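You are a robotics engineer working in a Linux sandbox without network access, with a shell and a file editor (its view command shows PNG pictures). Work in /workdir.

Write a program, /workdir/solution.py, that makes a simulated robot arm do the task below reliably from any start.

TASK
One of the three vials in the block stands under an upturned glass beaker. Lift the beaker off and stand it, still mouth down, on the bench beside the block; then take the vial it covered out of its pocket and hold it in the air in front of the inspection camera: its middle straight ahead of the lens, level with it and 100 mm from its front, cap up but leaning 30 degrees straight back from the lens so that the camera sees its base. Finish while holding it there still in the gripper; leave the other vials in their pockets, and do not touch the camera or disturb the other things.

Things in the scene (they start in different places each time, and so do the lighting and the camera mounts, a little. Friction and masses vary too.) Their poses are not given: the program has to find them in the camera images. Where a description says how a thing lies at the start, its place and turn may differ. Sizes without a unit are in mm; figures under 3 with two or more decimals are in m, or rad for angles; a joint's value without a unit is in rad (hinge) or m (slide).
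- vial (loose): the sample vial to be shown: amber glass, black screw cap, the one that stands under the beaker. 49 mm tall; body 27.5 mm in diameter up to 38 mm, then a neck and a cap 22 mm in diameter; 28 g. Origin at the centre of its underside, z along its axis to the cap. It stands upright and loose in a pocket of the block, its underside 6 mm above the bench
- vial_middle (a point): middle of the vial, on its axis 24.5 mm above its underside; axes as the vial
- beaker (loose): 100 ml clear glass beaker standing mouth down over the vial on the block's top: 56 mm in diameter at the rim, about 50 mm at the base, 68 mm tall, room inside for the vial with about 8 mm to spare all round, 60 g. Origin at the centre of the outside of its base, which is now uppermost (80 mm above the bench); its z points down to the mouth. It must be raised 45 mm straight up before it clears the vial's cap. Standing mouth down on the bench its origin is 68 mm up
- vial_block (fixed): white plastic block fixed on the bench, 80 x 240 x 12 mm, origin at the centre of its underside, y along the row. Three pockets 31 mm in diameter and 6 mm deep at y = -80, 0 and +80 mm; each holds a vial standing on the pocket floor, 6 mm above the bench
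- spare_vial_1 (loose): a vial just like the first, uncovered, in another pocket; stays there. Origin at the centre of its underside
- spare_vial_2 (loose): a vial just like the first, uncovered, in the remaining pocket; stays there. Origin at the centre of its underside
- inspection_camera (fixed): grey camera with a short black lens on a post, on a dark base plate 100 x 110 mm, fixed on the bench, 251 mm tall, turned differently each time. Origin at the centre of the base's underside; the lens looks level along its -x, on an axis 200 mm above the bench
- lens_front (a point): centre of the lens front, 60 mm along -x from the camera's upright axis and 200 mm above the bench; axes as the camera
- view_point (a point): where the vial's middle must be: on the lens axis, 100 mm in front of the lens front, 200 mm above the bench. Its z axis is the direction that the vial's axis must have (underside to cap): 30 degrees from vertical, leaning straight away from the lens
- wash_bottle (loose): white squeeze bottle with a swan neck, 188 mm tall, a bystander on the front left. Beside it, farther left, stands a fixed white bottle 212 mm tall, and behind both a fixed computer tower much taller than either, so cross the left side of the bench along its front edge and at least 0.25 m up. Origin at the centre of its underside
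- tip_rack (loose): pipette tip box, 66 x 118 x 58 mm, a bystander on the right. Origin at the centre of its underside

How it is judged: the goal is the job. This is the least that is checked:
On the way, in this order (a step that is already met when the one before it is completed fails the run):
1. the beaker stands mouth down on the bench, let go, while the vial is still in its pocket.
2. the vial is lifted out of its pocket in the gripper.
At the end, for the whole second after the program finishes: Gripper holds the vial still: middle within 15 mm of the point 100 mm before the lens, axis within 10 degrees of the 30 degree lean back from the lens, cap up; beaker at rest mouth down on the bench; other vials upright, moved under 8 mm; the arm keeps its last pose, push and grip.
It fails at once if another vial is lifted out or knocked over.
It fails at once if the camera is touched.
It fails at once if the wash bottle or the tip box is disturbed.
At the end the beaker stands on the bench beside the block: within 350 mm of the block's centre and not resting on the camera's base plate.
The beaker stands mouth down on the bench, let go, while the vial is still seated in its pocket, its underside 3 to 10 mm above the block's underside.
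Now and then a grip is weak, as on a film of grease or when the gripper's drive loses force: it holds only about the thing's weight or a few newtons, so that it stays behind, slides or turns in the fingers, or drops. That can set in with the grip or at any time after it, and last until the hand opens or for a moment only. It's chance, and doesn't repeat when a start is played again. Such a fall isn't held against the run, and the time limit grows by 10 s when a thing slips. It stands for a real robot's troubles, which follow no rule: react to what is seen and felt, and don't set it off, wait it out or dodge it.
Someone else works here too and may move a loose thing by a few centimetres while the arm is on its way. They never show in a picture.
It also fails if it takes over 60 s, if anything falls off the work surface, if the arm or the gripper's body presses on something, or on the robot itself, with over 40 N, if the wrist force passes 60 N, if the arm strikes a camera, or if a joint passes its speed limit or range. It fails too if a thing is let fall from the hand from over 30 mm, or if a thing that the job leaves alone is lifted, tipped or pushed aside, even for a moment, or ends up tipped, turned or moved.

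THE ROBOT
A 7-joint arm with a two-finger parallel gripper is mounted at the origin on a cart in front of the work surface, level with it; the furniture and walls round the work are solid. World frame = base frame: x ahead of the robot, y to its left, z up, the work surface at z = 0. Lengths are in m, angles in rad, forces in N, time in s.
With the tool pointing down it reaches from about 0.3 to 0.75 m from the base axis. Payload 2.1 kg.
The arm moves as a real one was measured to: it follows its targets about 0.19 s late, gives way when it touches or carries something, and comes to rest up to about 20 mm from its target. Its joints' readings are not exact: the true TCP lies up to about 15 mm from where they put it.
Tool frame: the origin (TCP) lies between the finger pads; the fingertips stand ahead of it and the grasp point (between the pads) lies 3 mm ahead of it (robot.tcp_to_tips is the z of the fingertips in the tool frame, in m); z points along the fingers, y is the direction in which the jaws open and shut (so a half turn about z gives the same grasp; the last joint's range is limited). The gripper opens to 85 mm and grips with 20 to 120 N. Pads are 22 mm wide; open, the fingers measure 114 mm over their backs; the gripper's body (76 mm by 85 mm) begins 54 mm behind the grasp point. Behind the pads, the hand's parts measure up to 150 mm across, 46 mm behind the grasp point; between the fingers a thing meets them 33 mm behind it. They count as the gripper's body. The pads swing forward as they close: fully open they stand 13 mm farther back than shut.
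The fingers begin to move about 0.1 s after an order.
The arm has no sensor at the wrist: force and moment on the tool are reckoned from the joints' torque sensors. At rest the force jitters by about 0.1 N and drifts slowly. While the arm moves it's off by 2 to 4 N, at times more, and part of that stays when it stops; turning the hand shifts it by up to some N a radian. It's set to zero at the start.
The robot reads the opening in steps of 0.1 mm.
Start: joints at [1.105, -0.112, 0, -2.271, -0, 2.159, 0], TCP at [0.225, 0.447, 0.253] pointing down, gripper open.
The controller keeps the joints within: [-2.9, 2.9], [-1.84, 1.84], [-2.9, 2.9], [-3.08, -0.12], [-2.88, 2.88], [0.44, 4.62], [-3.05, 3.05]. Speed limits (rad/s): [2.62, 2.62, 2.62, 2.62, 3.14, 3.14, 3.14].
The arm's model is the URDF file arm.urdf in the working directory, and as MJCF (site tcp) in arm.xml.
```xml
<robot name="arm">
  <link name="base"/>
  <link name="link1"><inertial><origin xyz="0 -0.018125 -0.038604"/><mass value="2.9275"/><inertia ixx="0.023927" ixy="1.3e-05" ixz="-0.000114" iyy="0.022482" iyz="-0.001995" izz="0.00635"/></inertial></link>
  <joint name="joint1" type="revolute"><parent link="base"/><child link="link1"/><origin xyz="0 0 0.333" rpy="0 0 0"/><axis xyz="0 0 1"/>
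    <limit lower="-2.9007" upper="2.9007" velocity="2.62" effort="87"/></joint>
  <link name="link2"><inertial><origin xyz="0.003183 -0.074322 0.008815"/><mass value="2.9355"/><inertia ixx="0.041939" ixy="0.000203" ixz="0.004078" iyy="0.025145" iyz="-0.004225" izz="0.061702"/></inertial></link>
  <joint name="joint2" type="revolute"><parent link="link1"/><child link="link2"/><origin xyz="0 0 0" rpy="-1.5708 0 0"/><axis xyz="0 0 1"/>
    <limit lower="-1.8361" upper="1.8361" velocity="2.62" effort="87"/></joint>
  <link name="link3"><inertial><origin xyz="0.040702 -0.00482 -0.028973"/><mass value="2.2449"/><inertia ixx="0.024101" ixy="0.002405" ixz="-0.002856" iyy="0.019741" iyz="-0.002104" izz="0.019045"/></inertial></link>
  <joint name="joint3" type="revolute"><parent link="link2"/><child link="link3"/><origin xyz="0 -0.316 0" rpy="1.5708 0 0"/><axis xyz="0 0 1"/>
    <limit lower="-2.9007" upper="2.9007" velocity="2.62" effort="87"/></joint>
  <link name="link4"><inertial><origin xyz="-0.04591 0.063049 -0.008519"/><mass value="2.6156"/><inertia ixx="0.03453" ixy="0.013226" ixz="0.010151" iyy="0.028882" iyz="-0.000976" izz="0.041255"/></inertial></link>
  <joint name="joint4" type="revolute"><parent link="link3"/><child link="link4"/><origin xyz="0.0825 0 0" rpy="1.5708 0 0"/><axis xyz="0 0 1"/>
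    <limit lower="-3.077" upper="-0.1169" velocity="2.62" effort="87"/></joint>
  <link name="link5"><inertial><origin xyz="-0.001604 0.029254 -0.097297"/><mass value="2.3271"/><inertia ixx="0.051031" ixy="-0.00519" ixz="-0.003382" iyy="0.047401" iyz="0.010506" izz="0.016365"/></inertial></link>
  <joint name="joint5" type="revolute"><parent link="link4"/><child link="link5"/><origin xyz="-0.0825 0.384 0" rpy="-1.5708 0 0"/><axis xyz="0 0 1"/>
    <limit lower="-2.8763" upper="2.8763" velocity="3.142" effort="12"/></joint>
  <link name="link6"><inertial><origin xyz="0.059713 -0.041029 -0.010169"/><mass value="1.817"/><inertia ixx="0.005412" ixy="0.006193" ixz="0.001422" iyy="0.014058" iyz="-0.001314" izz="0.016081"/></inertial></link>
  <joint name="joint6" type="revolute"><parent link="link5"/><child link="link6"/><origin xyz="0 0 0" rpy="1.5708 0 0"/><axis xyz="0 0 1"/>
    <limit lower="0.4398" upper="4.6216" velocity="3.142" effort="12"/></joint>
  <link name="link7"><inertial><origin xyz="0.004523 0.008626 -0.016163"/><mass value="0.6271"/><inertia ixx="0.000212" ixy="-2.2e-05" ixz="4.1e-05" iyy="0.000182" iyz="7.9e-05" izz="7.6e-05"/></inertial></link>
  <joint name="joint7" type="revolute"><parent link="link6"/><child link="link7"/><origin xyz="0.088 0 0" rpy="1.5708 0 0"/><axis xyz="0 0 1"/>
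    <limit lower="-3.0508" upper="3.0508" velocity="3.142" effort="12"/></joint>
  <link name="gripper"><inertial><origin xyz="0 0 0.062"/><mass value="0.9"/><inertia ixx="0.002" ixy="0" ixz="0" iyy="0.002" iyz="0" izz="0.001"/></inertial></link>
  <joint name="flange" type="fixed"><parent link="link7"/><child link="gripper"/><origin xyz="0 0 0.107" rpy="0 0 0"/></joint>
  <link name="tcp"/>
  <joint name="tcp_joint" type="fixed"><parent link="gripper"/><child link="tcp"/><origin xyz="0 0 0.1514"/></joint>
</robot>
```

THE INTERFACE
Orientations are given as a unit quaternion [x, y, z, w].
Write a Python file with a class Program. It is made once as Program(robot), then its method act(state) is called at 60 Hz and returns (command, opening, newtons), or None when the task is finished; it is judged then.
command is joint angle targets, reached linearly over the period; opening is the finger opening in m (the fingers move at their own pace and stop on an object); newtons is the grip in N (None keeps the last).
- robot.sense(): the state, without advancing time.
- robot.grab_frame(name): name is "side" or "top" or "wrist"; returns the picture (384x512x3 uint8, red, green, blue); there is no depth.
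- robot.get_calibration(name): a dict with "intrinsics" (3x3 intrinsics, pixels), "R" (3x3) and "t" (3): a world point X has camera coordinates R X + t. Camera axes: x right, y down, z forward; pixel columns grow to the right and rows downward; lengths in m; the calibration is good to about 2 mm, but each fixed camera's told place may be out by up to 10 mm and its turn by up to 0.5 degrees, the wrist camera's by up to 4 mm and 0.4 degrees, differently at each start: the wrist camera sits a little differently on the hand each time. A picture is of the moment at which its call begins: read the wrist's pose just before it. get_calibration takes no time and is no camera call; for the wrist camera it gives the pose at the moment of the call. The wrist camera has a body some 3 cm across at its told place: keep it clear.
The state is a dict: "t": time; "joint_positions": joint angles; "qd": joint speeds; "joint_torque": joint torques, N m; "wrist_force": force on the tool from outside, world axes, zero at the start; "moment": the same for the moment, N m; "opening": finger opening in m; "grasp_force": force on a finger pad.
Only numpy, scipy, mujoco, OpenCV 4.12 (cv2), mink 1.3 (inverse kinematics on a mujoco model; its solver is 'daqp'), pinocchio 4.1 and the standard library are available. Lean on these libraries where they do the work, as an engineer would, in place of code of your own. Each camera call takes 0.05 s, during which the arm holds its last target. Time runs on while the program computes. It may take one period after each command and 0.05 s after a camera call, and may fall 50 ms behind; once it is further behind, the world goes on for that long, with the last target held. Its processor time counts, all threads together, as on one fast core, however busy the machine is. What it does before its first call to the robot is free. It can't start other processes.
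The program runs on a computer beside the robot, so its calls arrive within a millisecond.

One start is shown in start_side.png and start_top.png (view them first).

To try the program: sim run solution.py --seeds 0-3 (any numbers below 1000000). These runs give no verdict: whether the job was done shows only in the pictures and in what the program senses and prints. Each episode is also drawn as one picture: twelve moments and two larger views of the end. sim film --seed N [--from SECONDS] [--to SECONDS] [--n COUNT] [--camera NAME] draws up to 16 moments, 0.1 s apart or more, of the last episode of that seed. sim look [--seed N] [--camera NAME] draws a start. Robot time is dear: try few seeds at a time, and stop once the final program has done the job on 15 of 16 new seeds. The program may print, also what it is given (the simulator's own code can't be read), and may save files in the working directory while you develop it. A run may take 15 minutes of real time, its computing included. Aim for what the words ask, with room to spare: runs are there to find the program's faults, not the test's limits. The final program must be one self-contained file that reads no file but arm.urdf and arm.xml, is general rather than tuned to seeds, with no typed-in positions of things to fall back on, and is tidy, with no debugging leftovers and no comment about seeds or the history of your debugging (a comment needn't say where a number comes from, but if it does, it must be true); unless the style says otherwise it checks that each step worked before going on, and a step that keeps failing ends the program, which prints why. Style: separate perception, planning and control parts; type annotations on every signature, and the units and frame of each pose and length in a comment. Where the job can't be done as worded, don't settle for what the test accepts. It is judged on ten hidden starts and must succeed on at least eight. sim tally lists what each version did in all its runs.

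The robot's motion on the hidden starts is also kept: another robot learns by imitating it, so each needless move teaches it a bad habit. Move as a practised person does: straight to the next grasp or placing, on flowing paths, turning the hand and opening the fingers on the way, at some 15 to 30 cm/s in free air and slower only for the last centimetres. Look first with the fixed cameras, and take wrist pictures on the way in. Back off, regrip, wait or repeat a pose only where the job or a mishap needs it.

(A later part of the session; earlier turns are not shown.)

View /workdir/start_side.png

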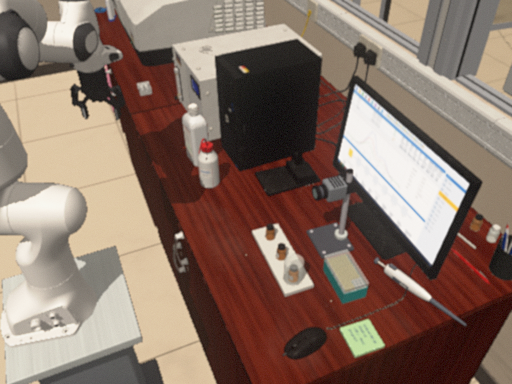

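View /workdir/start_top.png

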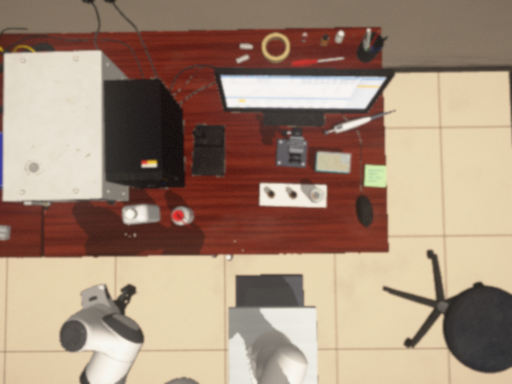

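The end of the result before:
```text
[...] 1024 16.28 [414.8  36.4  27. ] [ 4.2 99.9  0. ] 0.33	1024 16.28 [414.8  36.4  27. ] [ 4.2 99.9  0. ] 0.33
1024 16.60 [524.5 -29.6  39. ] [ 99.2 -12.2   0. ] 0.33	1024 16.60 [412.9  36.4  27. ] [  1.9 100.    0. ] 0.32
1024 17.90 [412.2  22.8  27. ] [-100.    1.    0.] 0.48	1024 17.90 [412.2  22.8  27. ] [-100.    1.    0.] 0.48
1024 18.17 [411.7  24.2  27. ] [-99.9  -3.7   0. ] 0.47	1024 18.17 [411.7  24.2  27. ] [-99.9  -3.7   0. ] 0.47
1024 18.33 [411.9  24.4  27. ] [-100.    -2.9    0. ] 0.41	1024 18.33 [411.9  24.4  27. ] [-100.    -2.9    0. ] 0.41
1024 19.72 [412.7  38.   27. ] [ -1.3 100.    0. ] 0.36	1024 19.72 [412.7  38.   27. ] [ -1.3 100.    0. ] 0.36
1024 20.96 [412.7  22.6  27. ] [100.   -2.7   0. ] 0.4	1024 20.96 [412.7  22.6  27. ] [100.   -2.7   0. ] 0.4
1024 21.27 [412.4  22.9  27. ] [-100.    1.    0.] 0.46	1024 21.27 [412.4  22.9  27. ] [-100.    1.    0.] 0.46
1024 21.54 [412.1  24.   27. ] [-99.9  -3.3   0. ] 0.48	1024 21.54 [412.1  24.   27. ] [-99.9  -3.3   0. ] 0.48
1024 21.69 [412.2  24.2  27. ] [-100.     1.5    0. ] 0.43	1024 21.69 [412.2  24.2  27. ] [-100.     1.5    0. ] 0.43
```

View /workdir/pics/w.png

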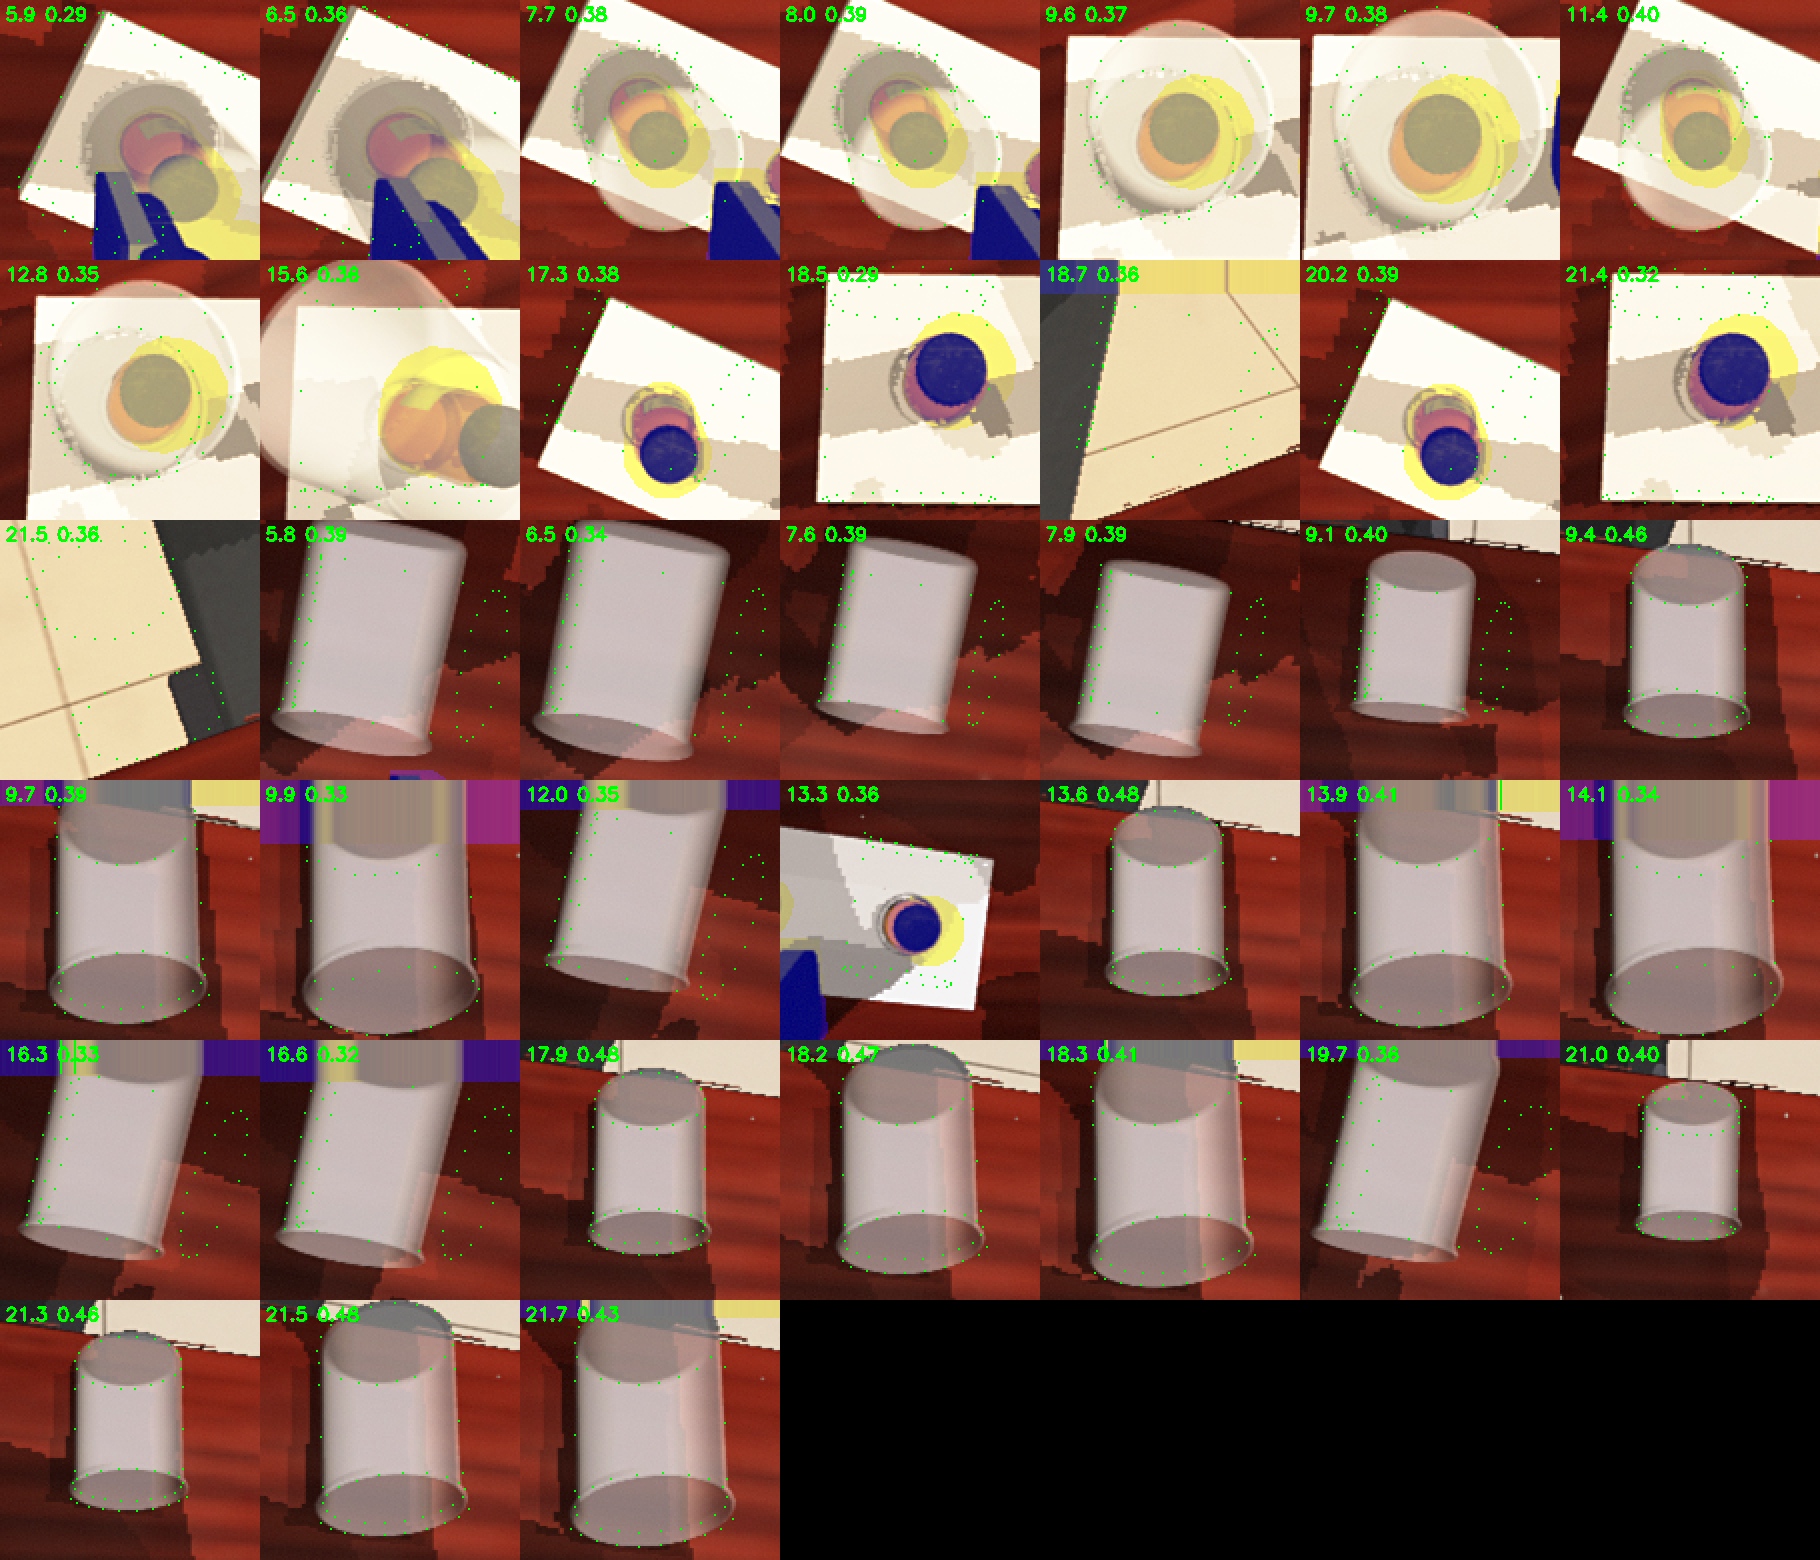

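```bash
cd /workdir; PYTHONPATH=dev python - <<'E'
from ed import sub
sub('src/c_things.py',("    score = np.mean((edges[..., 0] * (v * v - u * u) - edges[..., 1] * 2 * u * v) / (u * u + v * v + 1e-9), axis=1)\n",
"    score = np.sum(edges[..., 0] * (v * v - u * u) - edges[..., 1] * 2 * u * v, axis=1) / np.sum(u * u + v * v, axis=1)\n"),
("flanks(-0.02, 0.02, 0.0256, 3)","flanks(-0.024, 0.026, 0.0256, 8)"),("0.15 * share -","patch.bonus * share -"),
("    penalty: float","    bonus: float  # gain in likeness when the colour is all there\n    penalty: float"),
(":3], 0.15),",":3], 0.15, 0.15),"),(":3], 0.2)))",":3], 0.15, 0.2)))"),
(":3], 0.0),))",":3], 0.15, 0.0),\n                Patch(pale, flanks(0.028, 0.032, 0.010, 2)[:, :3], 0.0, 0.2)))"),
('''def milky(''','''def pale(rgb: Array) -> Array:
    """From 0 to 1, how much colours look like anything seen through the beaker's base."""
    return np.clip(8 * (rgb[..., 2] / (rgb[..., 0] + 10) - 0.42), 0, 1) * (rgb[..., 1] > 55)


def milky('''),
('''    red, green, blue = np.moveaxis(rgb, -1, 0)
    return np.clip(8 * (blue / (red + 10) - 0.42), 0, 1) * np.clip((red - 1.1 * green - 5) / 10, 0, 1) * (green > 55)''','''    return pale(rgb) * np.clip((rgb[..., 0] - 1.1 * rgb[..., 1] - 5) / 10, 0, 1)'''),
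("    return max(fits, key=lambda result: result[1])",'''    if thing is BEAKER:  # it has no room to lie between the vials
        fits = [(at, score) for at, score in fits if at.axis[2] > 0.7 or gap_to_box(at.middle, block, BLOCK_SIZE) > 0]
    return max(fits, key=lambda result: result[1])'''))
sub('src/f_task.py',("        others = scene.spare_vials() if thing is VIAL else scene.seated_vials()\n",""),("view, others)","view, scene.spare_vials())"))
s=open('dev/t6.py').read().replace("at,sc=fit_shifted(v,th,g,.009)","at,sc=fit_shifted(v,th,g,.009);R[s,th.name].append('(%.2f)'%sc)").replace("    print(s,'bottle","    0 and print(s,'bottle");open('dev/t6.py','w').write(s)
E
cat src/*.py > solution.py; python dev/t7.py 1023:5.9:b 1024:5.8:b 1019:11:v; python dev/t6.py $(seq 1 15);python dev/t4.py 1 3 5 9 11 13 | grep -v bottle
```

```text
1023 5.94 [ 442.9 -130.7   46. ] [ -0.   0. 100.] 0.24
1023 6.54 [ 458.1 -121.9   46. ] [ -0.   0. 100.] 0.27
1023 7.66 [ 459.5 -121.2   46. ] [  0.  -0. 100.] 0.43
1023 8.04 [ 459.6 -121.4   46. ] [ -0.   0. 100.] 0.44
1023 9.55 [ 456.8 -123.6   46. ] [  0.  -0. 100.] 0.46
1023 9.73 [ 456.9 -122.9   46. ] [  0.  -0. 100.] 0.48
1023 11.41 [ 459.2 -122.5   46. ] [ -0.   0. 100.] 0.48
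1023 12.76 [ 457.  -127.5   46. ] [  0.  -0. 100.] 0.45
1023 15.59 [ 447.9 -132.5   46. ] [ -0.   0. 100.] 0.3
1023 17.31 [ 442.3 -128.5   46. ] [  0.  -0. 100.] 0.24
1023 18.51 [ 447.7 -125.5   46. ] [ -0.   0. 100.] 0.24
1023 18.69 [ 321.3 -166.5   27. ] [99.9  4.8  0. ] 0.39
1023 20.23 [ 441.9 -128.1   46. ] [ -0.   0. 100.] 0.25
1023 21.36 [ 448.  -125.4   46. ] [  0.  -0. 100.] 0.25
1023 21.52 [ 319.  -166.8   27. ] [100.   3.   0.] 0.39
1024 5.83 [410.2  38.9  27. ] [-100.    -0.5    0. ] 0.59
1024 6.45 [409.8  27.8  27. ] [-100.     1.9    0. ] 0.62
1024 7.60 [410.1  30.8  27. ] [-100.     0.7    0. ] 0.62
1024 7.92 [410.   31.1  27. ] [-100.     0.8    0. ] 0.63
1024 9.06 [409.9  26.2  27. ] [100.   -1.6   0. ] 0.58
1024 9.43 [412.2  24.9  27. ] [-100.     0.1    0. ] 0.61
1024 9.68 [412.7  25.1  27. ] [-100.    -0.1    0. ] 0.52
1024 9.86 [414.2  25.5  27. ] [100.    1.8   0. ] 0.39
1024 12.04 [413.5  28.5  27. ] [-100.     1.2    0. ] 0.49
1024 13.32 [412.   24.3  27. ] [-100.     0.6    0. ] 0.59
1024 13.62 [411.9  24.   27. ] [-100.   -0.    0.] 0.63
1024 13.89 [412.4  24.8  27. ] [-100.    -1.4    0. ] 0.53
1024 14.06 [414.3  25.   27. ] [99.9  3.5  0. ] 0.4
1024 16.28 [413.6  28.4  27. ] [-100.    -1.5    0. ] 0.48
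1024 16.60 [413.6  28.4  27. ] [100.   -0.2   0. ] 0.46
1024 17.90 [412.3  23.2  27. ] [-100.    -0.1    0. ] 0.62
1024 18.17 [411.8  23.9  27. ] [-100.    -2.7    0. ] 0.63
1024 18.33 [412.2  24.   27. ] [-100.    -2.1    0. ] 0.54
1024 19.72 [412.8  27.9  27. ] [-100.    0.    0.] 0.53
1024 20.96 [410.6  23.3  27. ] [-99.9   4.5   0. ] 0.56
1024 21.27 [412.4  23.2  27. ] [-100.    -0.4    0. ] 0.62
1024 21.54 [412.   24.1  27. ] [-99.9  -3.5   0. ] 0.63
1024 21.69 [412.2  24.2  27. ] [-100.    -1.6    0. ] 0.53
1019 11.43 [583.5 -66.2  13.3] [ 79.7 -60.4   0. ] 0.4
1019 12.73 [585.  -67.2  13.3] [ 90.9 -41.6   0. ] 0.85
1019 13.06 [585.3 -67.   13.3] [ 91.  -41.4   0. ] 0.85
1019 13.38 [585.3 -67.   13.3] [ 91.1 -41.1   0. ] 0.85
1019 14.70 [584.1 -61.2  13.3] [ 88.9 -45.8   0. ] 0.58
1019 14.88 [585.6 -63.1  13.3] [ 77.4 -63.3   0. ] 0.39
1019 15.22 [584.3 -65.7  13.3] [ 75.3 -65.8   0. ] 0.37
1019 16.31 [584.2 -63.3  13.3] [ 89.4 -44.9   0. ] 0.54
1019 18.02 [582.2 -57.3  24.5] [  0.  -0. 100.] 0.44
1019 18.35 [582.4 -57.7  24.5] [  0.  -0. 100.] 0.41
1019 11.54 [579.9 -55.   13.3] [ 93.7 -35.    0. ] 0.53
1019 11.59 [681.7 421.1  13.3] [-99.4 -11.2   0. ] 0.51
(1, 'beaker') (0.56) (0.42) (0.51) (0.55) 0 5 0 9 2 0 0 0 0
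(1, 'vial') (-0.26) (0.95) (0.97) (0.94) 0 0 0 0 0 0 0 0 0
(2, 'beaker') (0.60) (0.58) (0.59) (0.47) 0 2 1 1 1 3 0 0 0 1
(2, 'vial') (-0.26) (0.86) (0.96) (0.93) 0 0 0 0 0 0 0 0 0 0 0
(3, 'beaker') (0.57) (0.52) (0.67) (0.65) 0 2 0 13 0 3 0 0 0 0
(3, 'vial') (-0.12) (0.92) (0.95) (0.90) 0 0 0 0 0 0 0 0 0 0 0 0 0
(4, 'beaker') (0.67) (0.54) (0.66) (0.59) 0 2 13 14 0 0 0 0 0 0
(4, 'vial') (-0.30) (0.88) (1.02) (0.97) 0 0 0 0 0 0 0 0 0 0 0
(5, 'beaker') (0.55) (0.47) (0.47) (0.55) 0 2 1 14 0 0 0 0 0 0
(5, 'vial') (0.57) (1.01) (1.03) (1.01) 0 0 0 0 0 0 0 0 0 0 0
(6, 'beaker') (0.31) (0.49) (0.44) (0.42) 0 2 13 14 1 0 0 0 0 0
(6, 'vial') (-0.23) (0.88) (1.02) (0.98) 0 0 0 0 0 0 0 0 0 0
(7, 'beaker') (0.64) (0.51) (0.63) (0.68) 0 3 0 0 1 0 0 0 0 0
(7, 'vial') (-0.30) (0.72) (0.99) (0.93) 0 0 0 0 0 0 0 0 0 0 0
(8, 'beaker') (0.54) (0.61) (0.59) (0.62) 0 3 1 0 14 0 0 0 0 0
(8, 'vial') (0.77) (0.97) (0.94) (1.01) 0 0 0 0 0 0 0 0 0 0 0 0 0
(9, 'beaker') (0.53) (0.62) (0.54) (0.52) 0 2 13 14 0 14 0 0 1 1
(9, 'vial') (-0.35) (0.62) (0.85) (0.89) 0 0 0 0 4 0 0 0 0 0 0
(10, 'beaker') (0.55) (0.42) (0.54) (0.55) 0 10 13 5 0 0 5
(10, 'vial') (-0.35) (0.85) (1.02) (1.01) 0 0 0 0 0 0 0 0 0 0
(11, 'beaker') (0.52) (0.39) (0.52) (0.52) 0 11 12 13 6 6 6
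(11, 'vial') (0.84) (0.94) (0.93) (1.01) 0 0 0 0 0 0 0 0 0 0 0
(12, 'beaker') (0.62) (0.61) (0.58) (0.57) 0* 1 0 0 0 0 0 0
(12, 'vial') (0.92) (0.79) (0.86) (1.01) 0 0 0 0 0 0 0 0 0 0 0
(13, 'beaker') (0.53) (0.48) (0.56) (0.60) 0 8 0 7 0 0 1
(13, 'vial') (-0.32) (-0.25) (1.01) (0.97) 0 0 0 0 0 0 0 0 0 0
(14, 'beaker') (0.17) (0.53) (0.52) (0.55) 0 1 13 6 1 0 0 0 0
(14, 'vial') (-0.35) (0.38) (0.96) (0.92) 0 0* 0 0* 0* 0* 0* 0 0* 0* 0* 0* 0 0* 0* 0* 0*
(15, 'beaker') (0.50) (0.42) (0.50) (0.52) 0 14 14 10 0 0 0 0
(15, 'vial') (-0.35) (0.56) (0.84) (0.93) 0 0 0 0 0 0 0 0 0 0
('beaker', 0, 0) 0 53
('beaker', 6, 0) 9 53
('beaker', 10, 0) 29 53
('beaker', 20, 0) 51 53
('beaker', 0, 6) 33 53
('beaker', 0, -6) 26 53
('beaker', 0, 9) 49 53
('beaker', 0, -9) 46 53
('beaker', 0, 20) 52 53
('vial', 0, 0) 0 65
('vial', 6, 0) 17 65
('vial', 10, 0) 65 65
('vial', 20, 0) 65 65
('vial', 0, 6) 21 65
('vial', 0, -6) 62 65
('vial', 0, 9) 65 65
('vial', 0, -9) 65 65
('vial', 0, 20) 65 65
0.024325790535781548
```

```bash
cd /workdir; sed -i 's/0.076, 0.33, 0.08,/0.076, 0.33, 0.11,/' src/c_things.py; cat src/*.py > solution.py
cat > dev/mc.py <<'E'
from t2 import *
import types,collections
rng=np.random.default_rng(0);res=[];Q0=np.array([1.105,-.108,0,-2.27,0,2.159,0])
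for i in range(16):
  d=pickle.load(open(f'data/s{i}.pkl','rb'));rb=types.SimpleNamespace(get_calibration=lambda n:d[n][0],grab_frame=lambda n:d[n][1])
  for k in range(3):
   for tight in(0,1,2):
    arm=Arm(kin,dict(d['st']));J=Job(Cameras(rb),arm);sc,pl=J.scene,J.planner;sc.covered=k;f=sc.block.apply(POCKET_FLOORS[k]);sc.placements[BEAKER]=Placement(f+.04*UP,UP)
    if tight==1:
        if f[0]<.55: continue
        sc.stand=Pose.level(f*[1,1,0]+sc.block.R@[.108,rng.uniform(-.03,.03),0],sc.block.yaw*.5)
    if tight==2:
        if f[1]<.13: continue
        sc.bottle=f*[1,1,0]+sc.block.R@[rng.uniform(-.03,.03),.09,0]
    out=[]
    def go(th,sp):
        q=arm.table[:,0];P=[kin.forward(x) for x in q];p=np.array([x.p for x in P]);out.append([sc.crowding(th,sp,p,np.array([x.R for x in P])).max()*1e3,abs(arm.table[:,1]).max(),len(q)/60,np.degrees(angle(P[-1].R[:,2],-UP)),np.degrees(P[-1].yaw)]);arm.reference=q[-1];arm.state['joint_positions']=q[-1]
    try:
        J.reach_for(BEAKER,pl.grasp(BEAKER,sc.stand.yaw));go(BEAKER,hand_spheres(.076));J.held=sc.placements[BEAKER].moved(arm.tool.inverse())
        J.carry_to(BEAKER,pl.parking(BEAKER,J.held,arm.tool),LIFT,SHAFT);go(BEAKER,load_spheres(BEAKER,J.held));sc.placements[BEAKER]=J.held.moved(arm.tool);sc.placements[VIAL]=Placement(sc.seated_vials()[k],UP)
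        J.reach_for(VIAL,pl.grasp(VIAL,sc.stand.yaw));go(VIAL,hand_spheres(.052)[8:]);J.held=sc.placements[VIAL].moved(arm.tool.inverse())
        J.carry_to(VIAL,pl.showing(J.held),LIFT,0);go(VIAL,load_spheres(VIAL,J.held));o=np.array(out)
        if tight or o[:,0].max()>6 or abs(o[:,4]).max()>50: print(i,k,tight,'crowd',o[:,0],'qd %.1f'%o[:,1].max(),'T',o[:,2],'lean',o[:,3].round(),'yaw',o[:,4].round(),arm.reference)
    except Failure as e: print(i,k,tight,'FAIL',e,len(out))
E
python dev/mc.py
cat > dev/final.py <<'E'
from t2 import *
o=[]
for s in sys.argv[1:]:
    log,fr=load(s);top,side=make_view(*fr[1][2:]),make_view(*fr[2][2:]);b0=b=find_block(top);k=find_covered_pocket(top,b)
    sh=b@fit_box([side],b,BLOCK_SIZE,60,(12,5,2),1e-5).inverse();S0=find_stand([top,side.moved(sh)]);first=True;held=None
    for st,T,v in views(fr):
        if st['grasp_force']<5:
            held=None;b=fit_box([v],b,BLOCK_SIZE,50,(30,10,4,2) if first else(8,4,2),.02) or b;first=False;at,_=fit_shifted(v,VIAL,Placement(b.apply(POCKET_FLOORS[k])+UP*.0245,UP),.009)
        elif held is None: a=at.moved(T.inverse());held=Placement(a.middle*[1,0,1],unit(a.axis*[1,0,1]))
    S=fit_box([v],Pose(S0.p+b.p-b0.p,S0.R),PLATE_SIZE,10,(10,5,3,2),.02) or Pose(S0.p+b.p-b0.p,S0.R);g=Placement(VIEW_POINT,VIEW_AXIS);h2=find_slip(v,VIAL,T,held,-1) or held
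    r=[h.moved(S.inverse()@T) for h in(held,h2)]
    sd=make_view(*fr[-2][2:]).moved(sh);Ss=fit_box([sd],S0,PLATE_SIZE,10,(3,2),1e-5) or S0
    print(s,*['%s %.1f deg |'%((x.middle-g.middle)*1e3,np.degrees(angle(x.axis,g.axis))) for x in r],'speed %.1f'%(distance(kin.forward(fr[-3][1]['joint_positions']).p,kin.forward(fr[-1][1]['joint_positions']).p)*1e4))
    def crop(v,c,w,k,pts):
        c=np.rint(c).astype(int)-w//2;im=cv2.resize(v.image.astype('u1')[c[1]:c[1]+w,c[0]:c[0]+w],None,fx=k,fy=k,interpolation=2);im=(255*(im/255)**.7).astype('u1')
        for p in v.project(pts): cv2.circle(im,tuple(((p-c+.5)*k).astype(int)),1,(0,255,0),-1)
        return cv2.putText(im,s,(5,22),0,.8,(0,255,0),2)
    lens=ring(0,.0125,-3.14,3.14,20)[:,[2,0,1]]+[-.06,0,.2];vial=VIEW_POINT+Rotation.from_rotvec([0,-np.pi/6,0]).apply(np.vstack([ring(-.0245,.0137,-3.14,3.14,16),ring(.0245,.011,-3.14,3.14,16)])[:,:3])
    o+=[crop(v,np.array([256,260]),220,18/11,S.apply(np.vstack([lens,vial]))),crop(sd,sd.project(Ss.apply(np.array([-.115,0,.2]))),72,5,Ss.apply(np.vstack([lens,vial])))]
sheet(o,'pics/f.png',6 if len(o)>16 else 4)
E
python dev/final.py 10 11 12 13 15 16 17 18
```

View /workdir/pics/f.png

```text
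3 0 1 crowd [5.8 5.5 0.  8.6] qd 1.2 T [4.6 2.6 2.7 5.3] lean [24. 24. 32.  2.] yaw [ -3.  -3.  12. 177.] [-0.3  0.1  0.1 -2.1 -0.   2.2  2.9]
3 1 1 crowd [4.  3.7 4.7 7.4] qd 1.2 T [4.2 2.9 3.3 4.5] lean [24. 24. 24.  9.] yaw [ -18.  -18.   -3. -169.] [-0.  -0.  -0.1 -2.3 -0.1  2.4  2.9]
3 2 1 crowd [0.  1.3 0.  4.8] qd 1.2 T [4.  2.5 2.4 5.1] lean [24. 24. 24. 21.] yaw [-18. -18. -18. 137.] [-0.1 -0.  -0.  -2.4  0.5  2.5 -2.9]
5 1 0 crowd [0.  1.5 5.8 0. ] qd 1.1 T [3.5 2.2 2.4 2. ] lean [ 0.  0.  0. 30.] yaw [61. 61. 61. 16.] [ 0.1 -0.2 -0.1 -2.7  0.7  3.  -0.9]
5 2 2 crowd [1.7 2.4 0.  2. ] qd 1.2 T [3.5 2.2 2.4 5.5] lean [24. 24. 24.  9.] yaw [  76.   76.   76. -178.] [-0.1 -0.1 -0.  -2.4  0.2  2.4  2.9]
6 0 1 crowd [0.  1.5 0.  9.7] qd 1.2 T [4.2 2.2 2.4 5.5] lean [24. 24. 24.  9.] yaw [  30.   30.   30. -179.] [-0.1  0.1 -0.  -2.2  0.2  2.3  2.9]
6 1 1 crowd [0.  1.4 0.  9.2] qd 1.2 T [3.9 2.2 2.4 5.4] lean [24. 24. 24.  9.] yaw [  30.   30.   30. -151.] [ 0.2 -0.1 -0.  -2.4 -0.1  2.5  2.9]
6 2 1 crowd [2.7 2.5 2.9 8.6] qd 1.2 T [3.6 2.3 2.8 5.3] lean [24. 24. 24. 15.] yaw [  30.   30.   30. -138.] [ 0.1 -0.1  0.1 -2.5 -0.3  2.5  2.9]
8 2 0 crowd [1.6 1.6 5.8 1.5] qd 1.1 T [3.2 2.2 2.4 2.6] lean [ 0.  0.  0. 30.] yaw [54. 54. 54. -6.] [ 0.  -0.  -0.  -2.5 -0.5  3.   0.7]
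8 2 2 crowd [0.1 4.5 0.  0. ] qd 1.1 T [3.4 2.2 2.4 2.4] lean [24. 24. 24.  9.] yaw [ 84.  84.  84. 160.] [ 0.1  0.1 -0.  -2.2  0.1  2.4 -2.8]
12 2 2 crowd [0.  6.2 0.8 1. ] qd 1.2 T [3.3 2.2 3.2 4.9] lean [24. 24. 24.  9.] yaw [  63.   63.   48. -148.] [-0.   0.  -0.  -2.3 -0.1  2.5  2.6]
13 2 2 crowd [0.  2.6 0.  2.2] qd 1.2 T [3.4 2.2 3.5 4.5] lean [24. 24. 24.  9.] yaw [  49.   48.   34. -148.] [ 0.  -0.  -0.1 -2.4 -0.1  2.5  2.6]
14 0 0 crowd [0.  1.5 5.8 6.8] qd 1.1 T [3.9 2.1 2.4 2.1] lean [ 0.  0.  0. 30.] yaw [72. 72. 57. 12.] [-0.1 -0.1 -0.  -2.5  0.7  2.9 -1. ]
14 0 1 crowd [ 2.1  1.9  2.1 11.7] qd 1.2 T [3.9 2.9 2.6 3.2] lean [24. 24. 24. 21.] yaw [ 20.  20.  20. 145.] [-0.  -0.1  0.  -2.4  0.5  2.5 -2.9]
14 1 1 crowd [1.8 1.6 0.8 6.5] qd 1.3 T [3.6 2.5 2.8 4.9] lean [24. 24. 24. 15.] yaw [  5.   5. -10. 158.] [ 0.1 -0.1 -0.  -2.4  0.3  2.5 -2.9]
14 2 2 crowd [0.  3.7 0.  0. ] qd 1.1 T [3.4 2.2 2.4 5.2] lean [24. 24. 24.  9.] yaw [ 72.  72.  57. 179.] [-0.2  0.1 -0.  -2.2  0.2  2.3  2.8]
10 [1.4 1.7 0.5] 0.4 deg | [1.8 1.8 1.1] 1.0 deg | speed 1.1
11 [ 1.9 -0.3 -0.5] 0.1 deg | [ 0.4 -0.3  1.7] 2.2 deg | speed 0.8
12 [ 1.  -0.4 -0.7] 0.7 deg | [ 0.8 -0.5 -0.4] 1.2 deg | speed 0.5
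13 [ 0.5 -1.7  1.3] 0.2 deg | [ 1.4 -1.6  1.3] 0.3 deg | speed 0.2
15 [ 2.6 -1.4  1.8] 0.4 deg | [ 2.3 -1.5  2.4] 1.7 deg | speed 0.5
16 [-0.4 -0.1  0.4] 0.5 deg | [ 1.2 -0.2  0.2] 2.8 deg | speed 0.3
17 [ 16.3 -14.1  -0.2] 0.8 deg | [ 16.9 -14.    8.7] 1.3 deg | speed 0.2
18 [ 0.8 -1.4  1.7] 0.2 deg | [ 0.5 -1.6  2.7] 0.1 deg | speed 0.2
```

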